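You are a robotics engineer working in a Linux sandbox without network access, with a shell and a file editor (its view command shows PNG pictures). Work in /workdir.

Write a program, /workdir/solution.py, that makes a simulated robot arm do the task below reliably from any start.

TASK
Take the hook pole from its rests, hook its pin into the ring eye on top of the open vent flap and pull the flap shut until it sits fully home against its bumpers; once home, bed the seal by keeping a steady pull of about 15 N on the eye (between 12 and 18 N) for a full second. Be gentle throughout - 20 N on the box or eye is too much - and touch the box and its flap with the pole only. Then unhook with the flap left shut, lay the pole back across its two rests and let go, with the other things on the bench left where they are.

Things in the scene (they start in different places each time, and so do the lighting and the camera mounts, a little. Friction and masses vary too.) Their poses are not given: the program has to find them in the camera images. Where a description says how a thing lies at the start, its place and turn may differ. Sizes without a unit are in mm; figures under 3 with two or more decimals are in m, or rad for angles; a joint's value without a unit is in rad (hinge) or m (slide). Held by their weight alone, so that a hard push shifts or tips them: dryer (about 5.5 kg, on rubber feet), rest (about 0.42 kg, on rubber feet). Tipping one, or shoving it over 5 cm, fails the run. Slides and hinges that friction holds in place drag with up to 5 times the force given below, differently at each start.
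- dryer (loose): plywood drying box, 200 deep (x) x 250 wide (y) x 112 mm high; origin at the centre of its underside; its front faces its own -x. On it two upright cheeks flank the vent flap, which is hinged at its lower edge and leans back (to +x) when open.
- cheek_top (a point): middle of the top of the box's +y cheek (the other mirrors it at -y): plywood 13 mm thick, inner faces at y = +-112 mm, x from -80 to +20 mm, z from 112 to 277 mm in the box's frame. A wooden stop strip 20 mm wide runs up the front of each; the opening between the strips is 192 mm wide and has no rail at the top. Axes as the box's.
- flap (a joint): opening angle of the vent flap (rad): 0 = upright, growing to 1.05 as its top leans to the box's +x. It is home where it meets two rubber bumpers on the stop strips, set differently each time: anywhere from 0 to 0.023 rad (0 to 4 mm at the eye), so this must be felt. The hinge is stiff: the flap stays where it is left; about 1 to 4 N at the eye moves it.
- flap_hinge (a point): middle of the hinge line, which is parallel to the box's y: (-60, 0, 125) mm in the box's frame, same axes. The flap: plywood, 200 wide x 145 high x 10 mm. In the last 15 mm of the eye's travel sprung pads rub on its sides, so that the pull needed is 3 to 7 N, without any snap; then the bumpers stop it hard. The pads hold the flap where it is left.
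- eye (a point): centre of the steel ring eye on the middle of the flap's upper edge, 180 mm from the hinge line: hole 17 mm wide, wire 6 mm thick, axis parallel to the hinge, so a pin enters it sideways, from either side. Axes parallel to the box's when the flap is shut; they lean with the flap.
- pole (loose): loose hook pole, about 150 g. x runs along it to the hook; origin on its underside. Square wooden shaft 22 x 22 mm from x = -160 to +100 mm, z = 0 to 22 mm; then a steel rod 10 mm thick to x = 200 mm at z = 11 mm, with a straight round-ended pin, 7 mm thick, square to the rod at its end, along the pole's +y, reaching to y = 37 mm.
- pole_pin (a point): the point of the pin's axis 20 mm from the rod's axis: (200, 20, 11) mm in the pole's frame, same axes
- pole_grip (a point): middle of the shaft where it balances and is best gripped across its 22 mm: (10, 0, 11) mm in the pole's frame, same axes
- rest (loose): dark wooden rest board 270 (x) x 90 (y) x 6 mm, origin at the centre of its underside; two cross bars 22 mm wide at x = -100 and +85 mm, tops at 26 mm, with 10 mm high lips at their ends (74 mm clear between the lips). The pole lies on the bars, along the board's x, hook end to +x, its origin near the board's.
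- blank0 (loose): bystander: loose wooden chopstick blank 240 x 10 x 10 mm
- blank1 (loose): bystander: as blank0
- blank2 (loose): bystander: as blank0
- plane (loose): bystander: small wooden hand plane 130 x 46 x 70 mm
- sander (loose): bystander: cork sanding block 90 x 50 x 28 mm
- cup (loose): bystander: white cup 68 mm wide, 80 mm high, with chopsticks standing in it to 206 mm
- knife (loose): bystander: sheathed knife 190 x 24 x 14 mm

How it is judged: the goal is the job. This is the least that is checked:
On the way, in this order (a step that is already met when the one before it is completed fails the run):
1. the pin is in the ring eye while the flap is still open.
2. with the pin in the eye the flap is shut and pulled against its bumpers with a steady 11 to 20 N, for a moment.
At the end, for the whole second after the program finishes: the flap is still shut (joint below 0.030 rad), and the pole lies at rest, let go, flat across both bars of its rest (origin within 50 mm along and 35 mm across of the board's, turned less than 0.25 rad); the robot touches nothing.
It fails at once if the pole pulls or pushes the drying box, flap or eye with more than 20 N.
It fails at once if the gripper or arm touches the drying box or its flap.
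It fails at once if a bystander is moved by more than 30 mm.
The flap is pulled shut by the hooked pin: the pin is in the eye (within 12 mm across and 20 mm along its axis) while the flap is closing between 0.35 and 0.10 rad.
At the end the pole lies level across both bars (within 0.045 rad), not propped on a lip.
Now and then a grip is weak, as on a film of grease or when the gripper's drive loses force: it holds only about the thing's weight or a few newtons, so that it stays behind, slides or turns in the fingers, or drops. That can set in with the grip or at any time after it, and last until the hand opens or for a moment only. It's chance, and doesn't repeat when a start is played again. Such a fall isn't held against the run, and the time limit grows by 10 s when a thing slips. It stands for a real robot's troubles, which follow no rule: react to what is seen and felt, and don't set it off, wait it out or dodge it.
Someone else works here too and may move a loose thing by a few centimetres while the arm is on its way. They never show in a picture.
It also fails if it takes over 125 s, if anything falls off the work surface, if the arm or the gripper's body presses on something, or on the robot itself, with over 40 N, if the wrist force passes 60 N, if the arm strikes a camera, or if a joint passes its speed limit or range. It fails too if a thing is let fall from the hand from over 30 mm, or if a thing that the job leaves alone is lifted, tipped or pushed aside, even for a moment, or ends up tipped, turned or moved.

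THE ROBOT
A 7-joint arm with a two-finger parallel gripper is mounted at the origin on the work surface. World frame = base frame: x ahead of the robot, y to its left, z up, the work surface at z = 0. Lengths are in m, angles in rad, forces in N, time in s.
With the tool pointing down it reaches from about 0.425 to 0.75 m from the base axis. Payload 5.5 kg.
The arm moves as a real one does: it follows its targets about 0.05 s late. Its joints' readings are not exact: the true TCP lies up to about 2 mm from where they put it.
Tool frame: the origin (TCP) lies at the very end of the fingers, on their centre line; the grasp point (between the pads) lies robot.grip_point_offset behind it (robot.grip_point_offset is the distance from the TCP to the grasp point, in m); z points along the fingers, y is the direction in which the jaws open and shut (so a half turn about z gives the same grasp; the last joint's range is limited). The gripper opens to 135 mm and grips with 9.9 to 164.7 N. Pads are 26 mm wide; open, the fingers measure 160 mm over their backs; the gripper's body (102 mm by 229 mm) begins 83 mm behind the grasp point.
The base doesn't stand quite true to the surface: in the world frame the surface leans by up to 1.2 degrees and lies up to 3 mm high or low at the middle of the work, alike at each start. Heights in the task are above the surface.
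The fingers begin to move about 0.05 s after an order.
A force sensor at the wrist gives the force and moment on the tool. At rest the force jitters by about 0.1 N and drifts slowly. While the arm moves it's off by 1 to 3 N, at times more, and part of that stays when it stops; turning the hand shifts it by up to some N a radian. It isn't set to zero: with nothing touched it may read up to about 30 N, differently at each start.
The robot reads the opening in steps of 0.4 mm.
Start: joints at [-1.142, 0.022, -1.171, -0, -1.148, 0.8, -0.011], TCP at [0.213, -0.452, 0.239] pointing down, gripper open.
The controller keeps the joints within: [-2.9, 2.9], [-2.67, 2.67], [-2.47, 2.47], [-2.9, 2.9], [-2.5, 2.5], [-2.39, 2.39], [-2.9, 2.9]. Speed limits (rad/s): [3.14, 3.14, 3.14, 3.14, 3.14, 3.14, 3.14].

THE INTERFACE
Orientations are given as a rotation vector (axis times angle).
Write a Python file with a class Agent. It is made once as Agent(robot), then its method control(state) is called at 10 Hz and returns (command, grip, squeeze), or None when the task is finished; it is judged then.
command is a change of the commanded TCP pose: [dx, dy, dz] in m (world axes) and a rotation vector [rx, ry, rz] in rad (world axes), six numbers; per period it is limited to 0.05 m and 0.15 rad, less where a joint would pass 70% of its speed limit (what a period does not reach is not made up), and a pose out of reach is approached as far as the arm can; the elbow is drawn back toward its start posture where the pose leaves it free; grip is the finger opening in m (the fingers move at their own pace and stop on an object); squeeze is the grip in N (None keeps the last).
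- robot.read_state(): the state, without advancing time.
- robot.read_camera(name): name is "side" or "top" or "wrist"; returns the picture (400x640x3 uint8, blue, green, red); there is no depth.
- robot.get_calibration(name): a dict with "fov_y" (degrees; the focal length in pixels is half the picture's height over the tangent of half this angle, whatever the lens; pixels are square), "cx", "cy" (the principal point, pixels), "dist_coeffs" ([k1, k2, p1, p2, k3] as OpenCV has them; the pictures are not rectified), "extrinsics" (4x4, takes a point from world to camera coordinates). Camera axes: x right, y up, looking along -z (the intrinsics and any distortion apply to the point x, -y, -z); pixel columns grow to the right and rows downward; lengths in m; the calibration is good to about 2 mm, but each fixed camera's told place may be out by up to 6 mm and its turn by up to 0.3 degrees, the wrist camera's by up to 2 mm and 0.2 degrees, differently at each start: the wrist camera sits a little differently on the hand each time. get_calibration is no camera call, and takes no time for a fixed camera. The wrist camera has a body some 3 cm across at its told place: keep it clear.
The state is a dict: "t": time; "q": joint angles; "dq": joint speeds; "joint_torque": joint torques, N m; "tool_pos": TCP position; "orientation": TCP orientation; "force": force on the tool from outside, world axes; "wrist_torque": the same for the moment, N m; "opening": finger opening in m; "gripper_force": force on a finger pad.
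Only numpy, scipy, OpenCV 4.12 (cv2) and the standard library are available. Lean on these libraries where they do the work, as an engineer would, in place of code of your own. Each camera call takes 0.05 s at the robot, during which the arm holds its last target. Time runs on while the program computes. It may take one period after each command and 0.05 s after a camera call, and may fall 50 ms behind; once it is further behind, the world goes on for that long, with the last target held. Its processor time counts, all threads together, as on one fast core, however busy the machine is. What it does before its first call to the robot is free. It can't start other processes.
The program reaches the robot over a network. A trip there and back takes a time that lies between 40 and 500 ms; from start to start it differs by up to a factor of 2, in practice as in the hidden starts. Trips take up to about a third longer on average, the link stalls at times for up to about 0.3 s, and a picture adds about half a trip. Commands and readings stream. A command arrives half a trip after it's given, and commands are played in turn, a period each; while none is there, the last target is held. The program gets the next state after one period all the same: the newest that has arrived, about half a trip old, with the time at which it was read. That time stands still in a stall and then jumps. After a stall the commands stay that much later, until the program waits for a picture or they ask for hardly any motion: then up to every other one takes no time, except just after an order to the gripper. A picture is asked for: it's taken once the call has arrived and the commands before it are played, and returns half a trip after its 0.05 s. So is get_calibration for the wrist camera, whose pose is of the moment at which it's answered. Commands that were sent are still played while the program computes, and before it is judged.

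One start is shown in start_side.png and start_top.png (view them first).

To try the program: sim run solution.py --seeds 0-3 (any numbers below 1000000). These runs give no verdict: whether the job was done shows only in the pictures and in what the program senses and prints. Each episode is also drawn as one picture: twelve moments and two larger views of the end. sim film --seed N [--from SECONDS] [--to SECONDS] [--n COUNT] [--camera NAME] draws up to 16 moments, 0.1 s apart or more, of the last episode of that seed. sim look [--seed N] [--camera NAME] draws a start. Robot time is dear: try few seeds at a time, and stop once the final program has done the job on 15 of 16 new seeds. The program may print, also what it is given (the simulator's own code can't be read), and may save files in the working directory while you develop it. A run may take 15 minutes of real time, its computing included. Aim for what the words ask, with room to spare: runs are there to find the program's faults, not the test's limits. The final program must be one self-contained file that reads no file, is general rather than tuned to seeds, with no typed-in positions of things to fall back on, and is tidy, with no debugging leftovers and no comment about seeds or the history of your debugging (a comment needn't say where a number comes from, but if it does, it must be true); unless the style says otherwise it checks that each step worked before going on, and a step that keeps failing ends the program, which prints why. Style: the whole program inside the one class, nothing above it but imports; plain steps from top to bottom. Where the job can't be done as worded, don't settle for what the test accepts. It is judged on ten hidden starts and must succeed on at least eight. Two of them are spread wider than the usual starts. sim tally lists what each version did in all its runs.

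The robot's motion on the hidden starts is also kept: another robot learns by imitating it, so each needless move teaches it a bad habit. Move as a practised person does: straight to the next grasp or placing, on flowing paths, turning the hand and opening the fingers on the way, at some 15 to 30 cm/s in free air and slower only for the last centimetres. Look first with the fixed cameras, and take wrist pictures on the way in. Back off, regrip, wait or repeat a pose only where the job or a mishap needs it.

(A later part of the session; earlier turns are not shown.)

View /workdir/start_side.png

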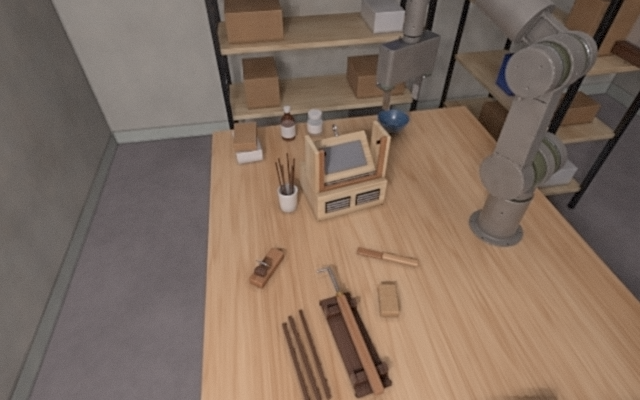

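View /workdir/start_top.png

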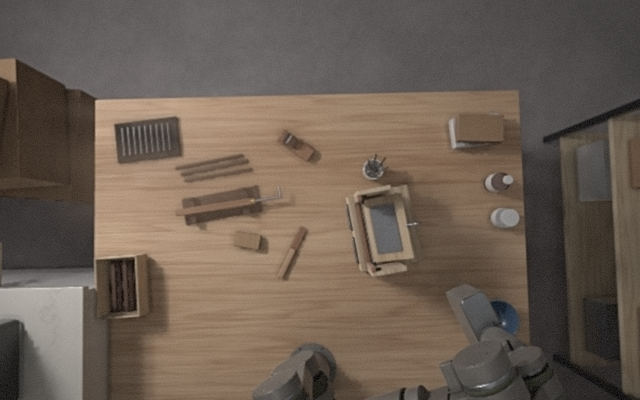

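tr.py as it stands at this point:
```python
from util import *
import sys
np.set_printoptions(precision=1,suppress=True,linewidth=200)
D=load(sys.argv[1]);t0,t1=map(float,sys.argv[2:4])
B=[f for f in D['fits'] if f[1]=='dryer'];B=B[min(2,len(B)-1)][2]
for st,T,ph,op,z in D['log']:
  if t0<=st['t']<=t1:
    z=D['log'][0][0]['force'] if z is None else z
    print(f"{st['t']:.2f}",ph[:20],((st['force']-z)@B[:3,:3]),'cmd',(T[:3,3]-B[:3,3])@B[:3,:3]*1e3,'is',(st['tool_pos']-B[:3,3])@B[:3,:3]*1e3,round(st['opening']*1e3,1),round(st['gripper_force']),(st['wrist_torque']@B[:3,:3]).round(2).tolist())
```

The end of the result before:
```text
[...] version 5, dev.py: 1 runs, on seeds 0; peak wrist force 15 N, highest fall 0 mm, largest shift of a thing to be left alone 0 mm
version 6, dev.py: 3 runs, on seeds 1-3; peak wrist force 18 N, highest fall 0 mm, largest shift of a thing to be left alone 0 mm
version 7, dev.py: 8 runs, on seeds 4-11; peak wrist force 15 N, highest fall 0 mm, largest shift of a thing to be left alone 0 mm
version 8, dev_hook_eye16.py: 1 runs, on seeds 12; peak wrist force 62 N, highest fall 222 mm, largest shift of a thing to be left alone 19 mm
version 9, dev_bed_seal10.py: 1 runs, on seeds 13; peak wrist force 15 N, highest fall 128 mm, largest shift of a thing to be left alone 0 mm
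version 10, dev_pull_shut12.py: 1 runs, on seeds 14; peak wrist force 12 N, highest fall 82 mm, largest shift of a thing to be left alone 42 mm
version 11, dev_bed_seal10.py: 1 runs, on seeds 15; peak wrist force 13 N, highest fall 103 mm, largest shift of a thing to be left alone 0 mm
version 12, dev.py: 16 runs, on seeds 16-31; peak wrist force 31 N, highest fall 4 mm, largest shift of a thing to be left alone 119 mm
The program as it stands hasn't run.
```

```bash
cd /workdir && sed -n 254,582p solution.py
```

View /workdir/pics/film_44_21.png

```bash
cd /workdir && python3 tr.py 21 0 36; cat ov.py off.py
```

```text
    # ---------------------------------------------------------------- after a mishap

    def back_out(self):
        """Takes the pin out of the eye, or away from it, and the hand away from the flap."""
        view = yield from self.wrist_view()
        self.see_held(view)
        self.see_flap(view, None)
        pin = self.carry(np.linalg.solve(self.dryer.pose, view.hand @ self.held), self.PIN)
        eye = self.carry(self.flap_frame(self.dryer.angle), self.EYE)
        if abs(pin[1]) < 0.024:
            slide = (self.held - self.gripped)[:3, 3] @ self.held[:3, 0]
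            if slide > 0.012 and np.linalg.norm((pin - eye)[::2]) < 0.012:
                # The eye pushes a pole that slid back to its balance, so that it won't swing down when unhooked.
                angle = self.dryer.angle
                yield from self.travel((self.hooked_pole(angle, lead=-self.PLAY) @ np.linalg.inv(self.gripped), 0.03))
                yield from self.travel((self.hooked_pole(angle) @ np.linalg.inv(self.gripped), 0.03))
            elif np.linalg.norm((pin - eye)[::2]) < 0.012:
                yield from self.travel((self.frame(self.dryer.pose[:3, :3] @ ((eye - pin) * (1, 0, 1))) @ self.target, 0.03))
            yield from self.travel((self.slid_out(self.target), 0.05))
        self.hooked = False
        yield from self.travel((self.reachable(self.target @ self.frame(-0.1 * self.sight())), 0.15))

    def find_pole(self):
        """Looks for a fallen pole with the fixed cameras, from out of their way."""
        self.opening = self.OPENING
        clear = self.frame((0, 0, max(0.36 - self.target[2, 3], 0.03))) @ self.target
        yield from self.travel((self.reachable(clear), 0.2), *self.route(self.reachable(clear), self.raised(self.start, 0.12)))
        views = self.fixed_views()
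        guesses = [(pose @ self.frame((0, 0, 0.02), (roll, 0, 0)), 0) for pose in self.turns for roll in (0, np.pi)]
        guesses = self.search(self.pole_model, views[:1], guesses, self.places, keep=5, thin=2)
        pole = max((self.pole_near(pose, views, 0.01) for pose, _ in guesses), key=lambda found: found.quality)
        self.require(pole.quality > 0.3, 'the pole is not to be seen')
        self.pole, self.spots = pole, self.clear_spots(views[0], pole.pose)

    def clear_spots(self, view, pole):
        """Places to grip along the shaft, first those with the plainest bench beside them."""
        along = np.arange(-0.09, 0.066, 0.005)
        patch = self.grid([-0.04, -0.032, -0.024, 0.024, 0.032, 0.04], along, [0])[:, (1, 0, 2)]
        point = self.carry(np.linalg.solve(view.camera, pole), patch)
        u, v = np.float32(point[:, :2] / point[:, 2:] * view.focal + view.centre).T.reshape(2, len(along), -1)
        colour = cv2.remap(view.colour, u.copy(), v.copy(), cv2.INTER_LINEAR)
        clutter = np.linalg.norm(colour - np.median(colour, axis=(0, 1)), axis=2).mean(1)
        spots = [0.0, 0.02, -0.025, 0.045, -0.05, -0.07]
        return sorted(spots, key=lambda spot: clutter[np.abs(along - spot) < 0.021].max() + 60 * abs(spot))

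    def feel_down(self, grasp):
        """Lowers the fingers round a fallen pole; if they land on something, the next spot gets its turn."""
        yield from self.travel((self.raised(grasp, 0.06), 0.15), (self.raised(grasp, 0.032), 0.1))
        for _ in range(self.lag):
            yield from self.step(self.target)
        self.zero = self.state['force']
        try:
            yield from self.travel((grasp, 0.012), limit=6)
        except self.Mishap:
            self.spots = self.spots[1:] + self.spots[:1]
            yield from self.travel((self.raised(grasp, 0.06), 0.1))
            raise self.Mishap('something lies in the way of the fingers') from None

    def require(self, condition, complaint):
        if not condition:
            raise self.Mishap(complaint)

    # ---------------------------------------------------------------- where the hand goes

    def stretch(self, hand):
        """From the shoulder to the wrist, for a pose of the hand."""
        return hand[:3, 3] - self.HAND_LENGTH * hand[:3, 2] - self.SHOULDER

    def reachable(self, hand):
        """The pose, drawn level toward the base if it is too far out."""
        x, y, z = self.stretch(hand)
        share = min(np.sqrt(max(self.REACH ** 2 - z ** 2, 0.01)) / np.hypot(x, y) - 1, 0)
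        return self.frame((x * share, y * share, 0)) @ hand

    def face_up(self, pole):
        """The half turn about the pole's length, if any, that brings it the right way up."""
        return self.frame(rotvec=(0 if pole[2, 2] > 0 else np.pi, 0, 0))

    def grasp_for(self, pole):
        """The hand's pose on a lying pole. Far out, it leans less and grips nearer the hook to keep that in view."""
        self.flip = self.face_up(pole)
        sink = max(0.021 - np.linalg.solve(self.bench, pole)[2, 3], 0)    # keeps the fingertips off the bench
        for lean in np.radians(np.arange(35, -1, -5)):
            ahead = max(self.PIN[0] - 0.135 / (np.cos(lean) - 0.22 * np.sin(lean)), 0)
            ahead = self.spots[0] or ahead
            grip = (self.frame((0, 0, -self.robot.grip_point_offset), (np.pi, 0, 0))
                    @ self.frame(rotvec=(0, lean, 0)) @ self.frame((-ahead, 0, -sink)) @ self.flip)
            hands = [self.raised(place @ np.linalg.inv(grip), 0.04)
                     for place in (pole, self.rest.pose @ self.frame(self.ON_REST) @ self.flip)]
            if self.choose_roll(grip) and all(np.linalg.norm(self.stretch(hand)) < self.REACH for hand in hands):
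                break
        return pole @ np.linalg.inv(grip)

    def choose_roll(self, held):
        """Rolls the pole toward the base, no more than it takes to reach the end of the pull."""
        for self.roll in np.radians(np.arange(0, 25, 3)):
            hand = self.hooked_pole(0, lead=0.015) @ np.linalg.inv(held)
            if np.linalg.norm(self.stretch(hand)) < self.REACH - 0.01:
                return True
        return False

    def hooked_pole(self, angle, lead=0.0, aside=0.0):
        """The pole with its pin in the eye, `lead` ahead along the pull and `aside` back along the pin.

        Its nose is down over the open flap, to keep the hand above the cheeks, and it ends level, along the pull.
        """
        eye = self.carry(self.flap_frame(angle), self.EYE - (lead, 0, 0))
        return (self.dryer.pose @ self.frame(eye, (0, 0.5 * angle, 0)) @ self.frame(rotvec=(self.roll, 0, 0))
                @ self.flip @ self.frame(-self.PIN - (0, aside, 0)))

    def hooked_hand(self, angle, lead=0.0, aside=0.0):
        return self.hooked_pole(angle, lead, aside) @ np.linalg.inv(self.held)

    def sight(self):
        """The direction from the wrist camera to the pin, in the tool frame."""
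        line = self.carry(self.gripped, self.PIN) - self.wrist_camera[:3, 3]
        return line / np.linalg.norm(line)

    def short_of_eye(self):
        return self.reachable(self.hooked_hand(self.dryer.angle, aside=self.ASIDE) @ self.frame(-0.095 * self.sight()))

    def slid_out(self, hand):
        return hand @ self.frame(-self.ASIDE * self.held[:3, 1])

    def placing_hand(self):
        """The hand's pose with the pole on the bars. It follows a pole that turned in the fingers only so far."""
        turn = Rotation.from_matrix(self.gripped[:3, :3].T @ self.held[:3, :3]).as_rotvec()[1]
        held = self.gripped
        if self.slipped:
            pivot = np.linalg.solve(self.held, (0, 0, -self.robot.grip_point_offset, 1))[:3]
            held = self.held @ self.frame(pivot, (0, np.clip(turn, -0.15, 0.7) - turn, 0)) @ self.frame(-pivot)
        return self.rest.pose @ self.frame(self.ON_REST) @ self.flip @ np.linalg.inv(held)

    def lies_on_rest(self, pole, margin=1):
        """Whether the pole lies along the bars, between their lips."""
        local = np.linalg.solve(self.rest.pose, pole)
        ends = self.carry(local, np.array([[-0.11, 0, 0], [0.075, 0, 0]]))
        return (local[0, 0] > 0.9 and abs(local[0, 3] - self.ON_REST[0]) < 0.035 * margin
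                and (np.abs(ends[:, 1]) < 0.024 * margin).all() and (np.abs(ends[:, 2] - self.ON_REST[2]) < 0.007 * margin).all())

    def route(self, start, goal, depth=3):
        """Legs to the goal: straight, but bent upward where the fingers or the pin would pass low by the box."""
        poses = self.between(start, goal, np.linspace(0, 1, 25)[1:-1])
        tip, height = (np.zeros(3), 0.35) if self.held is None else (self.carry(self.held, self.PIN), 0.31)
        x, y, z = np.array([self.carry(np.linalg.solve(self.dryer.pose, pose), tip) for pose in poses]).T
        lack = np.select([(np.abs(x) < 0.16) & (np.abs(y) < 0.19), np.hypot(x, y) < 0.25], [height, 0.24]) - z
        if lack.max() < 0.01 or depth == 0:
            return [(poses[11], self.SPEED), (goal, self.SPEED)]
        via = self.reachable(self.raised(poses[lack.argmax()], lack.max()))
        return self.route(start, via, depth - 1) + self.route(via, goal, depth - 1)

    # ---------------------------------------------------------------- moving

    def carry_to(self, goal):
        """Carries the pole, first straight up if it is low."""
        low = max(0.10 - np.linalg.solve(self.bench, self.target @ self.held)[2, 3], 0)
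        lifted = self.reachable(self.raised(self.target, low)) if low else self.target
        yield from self.travel((lifted, 0.15), *self.route(lifted, goal))

    def travel(self, *legs, limit=None):
        """Follows legs (pose, speed) in one flowing move, with rounded corners and a soft start and stop."""
        poses = np.array([self.target] + [pose for pose, _ in legs])
        speeds = np.array([speed for _, speed in legs])
        turns = Rotation.from_matrix(poses[:, :3, :3])
        durations = np.maximum(np.linalg.norm(np.diff(poses[:, :3, 3], axis=0), axis=1) / speeds,
                               (turns[1:] * turns[:-1].inv()).magnitude() / 1.0)
        knots = np.r_[0, np.cumsum(durations + 1e-4)]
        turn_at = Slerp(knots, turns)
        window = np.hanning(9 if speeds.max() > 0.2 else 6)[1:-1]
        window /= window.sum()
        for tick in range(1, int(np.ceil(knots[-1] / self.PERIOD)) + len(window)):
            times = np.clip((tick - np.arange(len(window))) * self.PERIOD, 0, knots[-1])
            position = [window @ np.interp(times, knots, poses[:, k, 3]) for k in range(3)]
            yield from self.step(self.frame(position, turn_at(times).mean(window).as_rotvec()))
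            if limit and np.linalg.norm(self.state['force'] - self.zero) > limit:
                yield from self.step(self.hand())
                raise self.Mishap('the move met too much resistance')

    def step(self, pose):
        """Commands one period's move, then checks on the grip."""
        yield self.command(pose)
        gaps = np.linalg.norm(np.array(self.trail) - self.state['tool_pos'], axis=1)
        nearest = gaps.argmin()
        if 0 < nearest < len(gaps) - 1 and min(gaps[nearest - 1], gaps[nearest + 1]) > 0.004:
            self.lag = max(nearest + 1, 4)
        if self.held is None:
            return
        if self.state['opening'] < 0.015:
            if np.linalg.solve(self.pole.pose, self.hand() @ self.held)[2, 3] ** 2 > 0.12 ** 2 or self.hooked:
                self.pole = None
            self.held, self.hooked = None, False
            raise self.Mishap('the pole slipped out of the fingers')
        self.limp = self.limp + 1 if self.state['gripper_force'] < 0.6 * self.squeeze else 0
        self.require(self.sealed or self.slipped or self.limp != (2 if self.hooked else 4), 'the gripper lost its force')

    def brake(self):
        stride = self.trail[0] - self.trail[1]
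        if np.linalg.norm(stride) > 0.01 and not self.hooked:
            for share in (0.6, 0.3, 0.1):
                yield self.command(self.frame(share * stride) @ self.target)

    def command(self, pose):
        """The command that takes the commanded pose to the given one."""
        turn = Rotation.from_matrix(pose[:3, :3] @ self.target[:3, :3].T).as_rotvec()
        command = np.r_[pose[:3, 3] - self.target[:3, 3], turn]
        self.target = pose
        self.trail.appendleft(pose[:3, 3])
        return command

    def hand(self):
        return self.frame(self.state['tool_pos'], self.state['orientation'])

    # ---------------------------------------------------------------- looking

    def fixed_views(self):
        views = []
        for name in ('top', 'side'):
            calibration = self.robot.get_calibration(name)
            views.append(self.make_view(self.robot.read_camera(name), calibration, np.linalg.inv(calibration['extrinsics'])))
        return views

    def wrist_view(self):
        """A picture from the hand at rest, with the parts of it that the hand hides."""
        yield from self.step(self.target)
        picture = self.robot.read_camera('wrist')
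        self.state = self.robot.read_state()
        if np.linalg.norm((self.hand() - self.target)[:3, 3]) > 0.005:    # a late reading, or a pose not reached
            for _ in range(6):
                yield from self.step(self.target)
            if np.linalg.norm((self.hand() - self.target)[:3, 3]) > 0.005:
                self.target = self.hand()
        hand, half = self.hand(), self.state['opening'] / 2
        view = self.make_view(picture, self.wrist_calibration, hand @ self.wrist_camera)
        view.hiding = [(hand, np.array([[(-0.031, 0.031), (-0.14, 0.14), (-0.19, -0.094)],
                                        [(-0.015, 0.015), (half - 0.002, half + 0.018), (-0.08, 0.002)],
                                        [(-0.015, 0.015), (-half - 0.018, 0.002 - half), (-0.08, 0.002)]]))]
        view.hand = hand
        return view

    def find_dryer(self, views, angle):
        guesses = self.search(self.dryer_model, views, [(pose, angle) for pose in self.turns], self.places, keep=4, thin=3)
        dryer = self.best_fit(self.dryer_model, views, guesses, self.spread(.05, .05, .001, .002, .002, .2, .3))
        self.require(dryer.quality > 0.28, 'the drying box is not to be seen')
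        self.dryer = dryer

    def find_rest(self, views):
        """The rest's pose, but for a half turn."""
        guesses = self.search(self.rest_model, views, [(pose, 0) for pose in self.turns[:18]], self.places, keep=3, thin=2)
        rest = self.best_fit(self.rest_model, views[:1], guesses, self.spread(.05, .05, .001, .002, .002, .2))
        self.require(rest.quality > 0.35, 'the rest is not to be seen')
        return rest

    def check_grip(self, view):
        self.see_held(view)
        self.require(not self.slipped, 'the pole moved in the fingers')

    def see_held(self, view):
        """Finds the pole in the fingers, where it can slide, sink and turn about the pads."""
        gripped = view.hand @ self.gripped
        pole = self.fit(self.pole_model, [view], gripped, 0, self.grip_spread)
        guesses = [(gripped @ self.frame(rotvec=(0, pitch, 0)), 0) for pitch in np.arange(-0.3, 1.3, 0.05) * self.flip[1, 1]]
        found = []
        for guess in guesses:
            shifts = self.grid(np.arange(-0.03, 0.12, 0.004), [0], np.arange(-0.012, 0.013, 0.006)) @ guess[0][:3, :3].T
            found += self.scores(self.pole_model, [view], [guess], shifts)
        guesses = [guess[1:] for guess in sorted(found, key=lambda guess: -guess[0])[:3]]
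        loose = self.best_fit(self.pole_model, [view], guesses, self.spread(.01, .003, .006, .01, .05, .02))
        if loose.quality > pole.quality + 0.03 and self.seen_shift(view, gripped, loose.pose) > 0.004:
            pole, self.slipped = loose, True
        elif self.seen_shift(view, gripped, pole.pose) > 0.005:
            self.slipped = True
        self.held = np.linalg.solve(view.hand, pole.pose)
        view.hiding.append((pole.pose, self.pole_bulk))

    def seen_shift(self, view, before, after):
        """How far the pin or the ferrule moved across the line of sight."""
        marks = np.array([self.PIN, self.FERRULE])
        old, new = (self.carry(pose, marks) - view.camera[:3, 3] for pose in (before, after))
        return (np.linalg.norm(np.cross(old, new), axis=1) / np.linalg.norm(new, axis=1)).max()

    def see_flap(self, view, angle):
        """Refines the box's pose and the flap's angle, near the given angle or, without one, at any."""
        guesses = [(self.dryer.pose, angle)]
        if angle is None:
            guesses = [(self.dryer.pose, angle) for angle in np.arange(0, 1.06, 0.05)]
            guesses = self.search(self.dryer_model, [view], guesses, np.zeros((1, 3)), keep=4)
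        dryer = self.best_fit(self.dryer_model, [view], guesses, self.spread(.0015, .0015, .001, .003, .003, .005, .05))
        if dryer.quality < 0.4:
            dryer = self.locate(self.dryer_model, [view], *guesses[0], 0.05, 0.15, self.spread(.02, .02, .002, .003, .003, .1, .1))
        self.require(dryer.quality > 0.35, 'the flap is not to be seen')
        self.dryer = dryer

    def see_rest(self, view, height_spread):
        rest = self.locate(self.rest_model, [view], self.rest.pose, 0, 0.06, 0.25,
                           self.spread(.02, .02, height_spread, .003, .003, .1))
        self.require(rest.quality > 0.3, 'the rest is not where it was seen')
        self.rest = rest

    def pole_on(self, rest, views):
        """Finds the pole lying on the bars."""
        return self.locate(self.pole_model, views, rest @ self.frame(self.ON_REST) @ self.flip, 0, 0.045, 0.2,
                           self.spread(.02, .02, .0015, .004, .004, .1))

    def pole_near(self, pose, views, shift):
        """Finds a pole that may lie on the bench or across something."""
        steps = np.arange(-shift, shift + 1e-6, 0.005)
        guesses = [(pose @ self.frame(rotvec=(0, pitch, yaw)), 0) for pitch in (-0.1, -0.05, 0, 0.05, 0.1) for yaw in (-0.06, 0, 0.06)]
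        height = np.linalg.solve(self.bench, pose)[2, 3]
        shifts = self.grid(steps, steps, np.arange(0.011, 0.06, 0.008) - height)
        return self.best_fit(self.pole_model, views, self.search(self.pole_model, views, guesses, shifts, keep=3),
                             self.spread(.02, .02, .006, .02, .04, .1))

    def locate(self, model, views, pose, angle, shift, turn, spread):
        """Finds a thing within a shift and a turn, on its own ground plane, of a pose."""
        steps = np.arange(-shift, shift + 1e-6, 0.005)
        guesses = [(pose @ self.frame(rotvec=(0, 0, yaw)), angle) for yaw in np.arange(-turn, turn + 1e-6, 0.05)]
        guesses = self.search(model, views, guesses, self.grid(steps, steps, [0]) @ pose[:3, :3].T, keep=2)
        return self.best_fit(model, views, guesses, spread)

    def best_fit(self, model, views, guesses, spread):
        return max((self.fit(model, views, *guess, spread) for guess in guesses), key=lambda found: found.quality)

    def search(self, model, views, guesses, shifts, keep=1, thin=1):
        """The best few of the guesses (pose, flap angle), each at its best shift."""
        found = self.scores(model, views, guesses, shifts, thin)
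        return [guess[1:] for guess in sorted(found, key=lambda guess: -guess[0])[:keep]]

    def scores(self, model, views, guesses, shifts, thin=1):
        """For each guess, the shift with the most contrast across the outline: (score, pose, flap angle)."""
```

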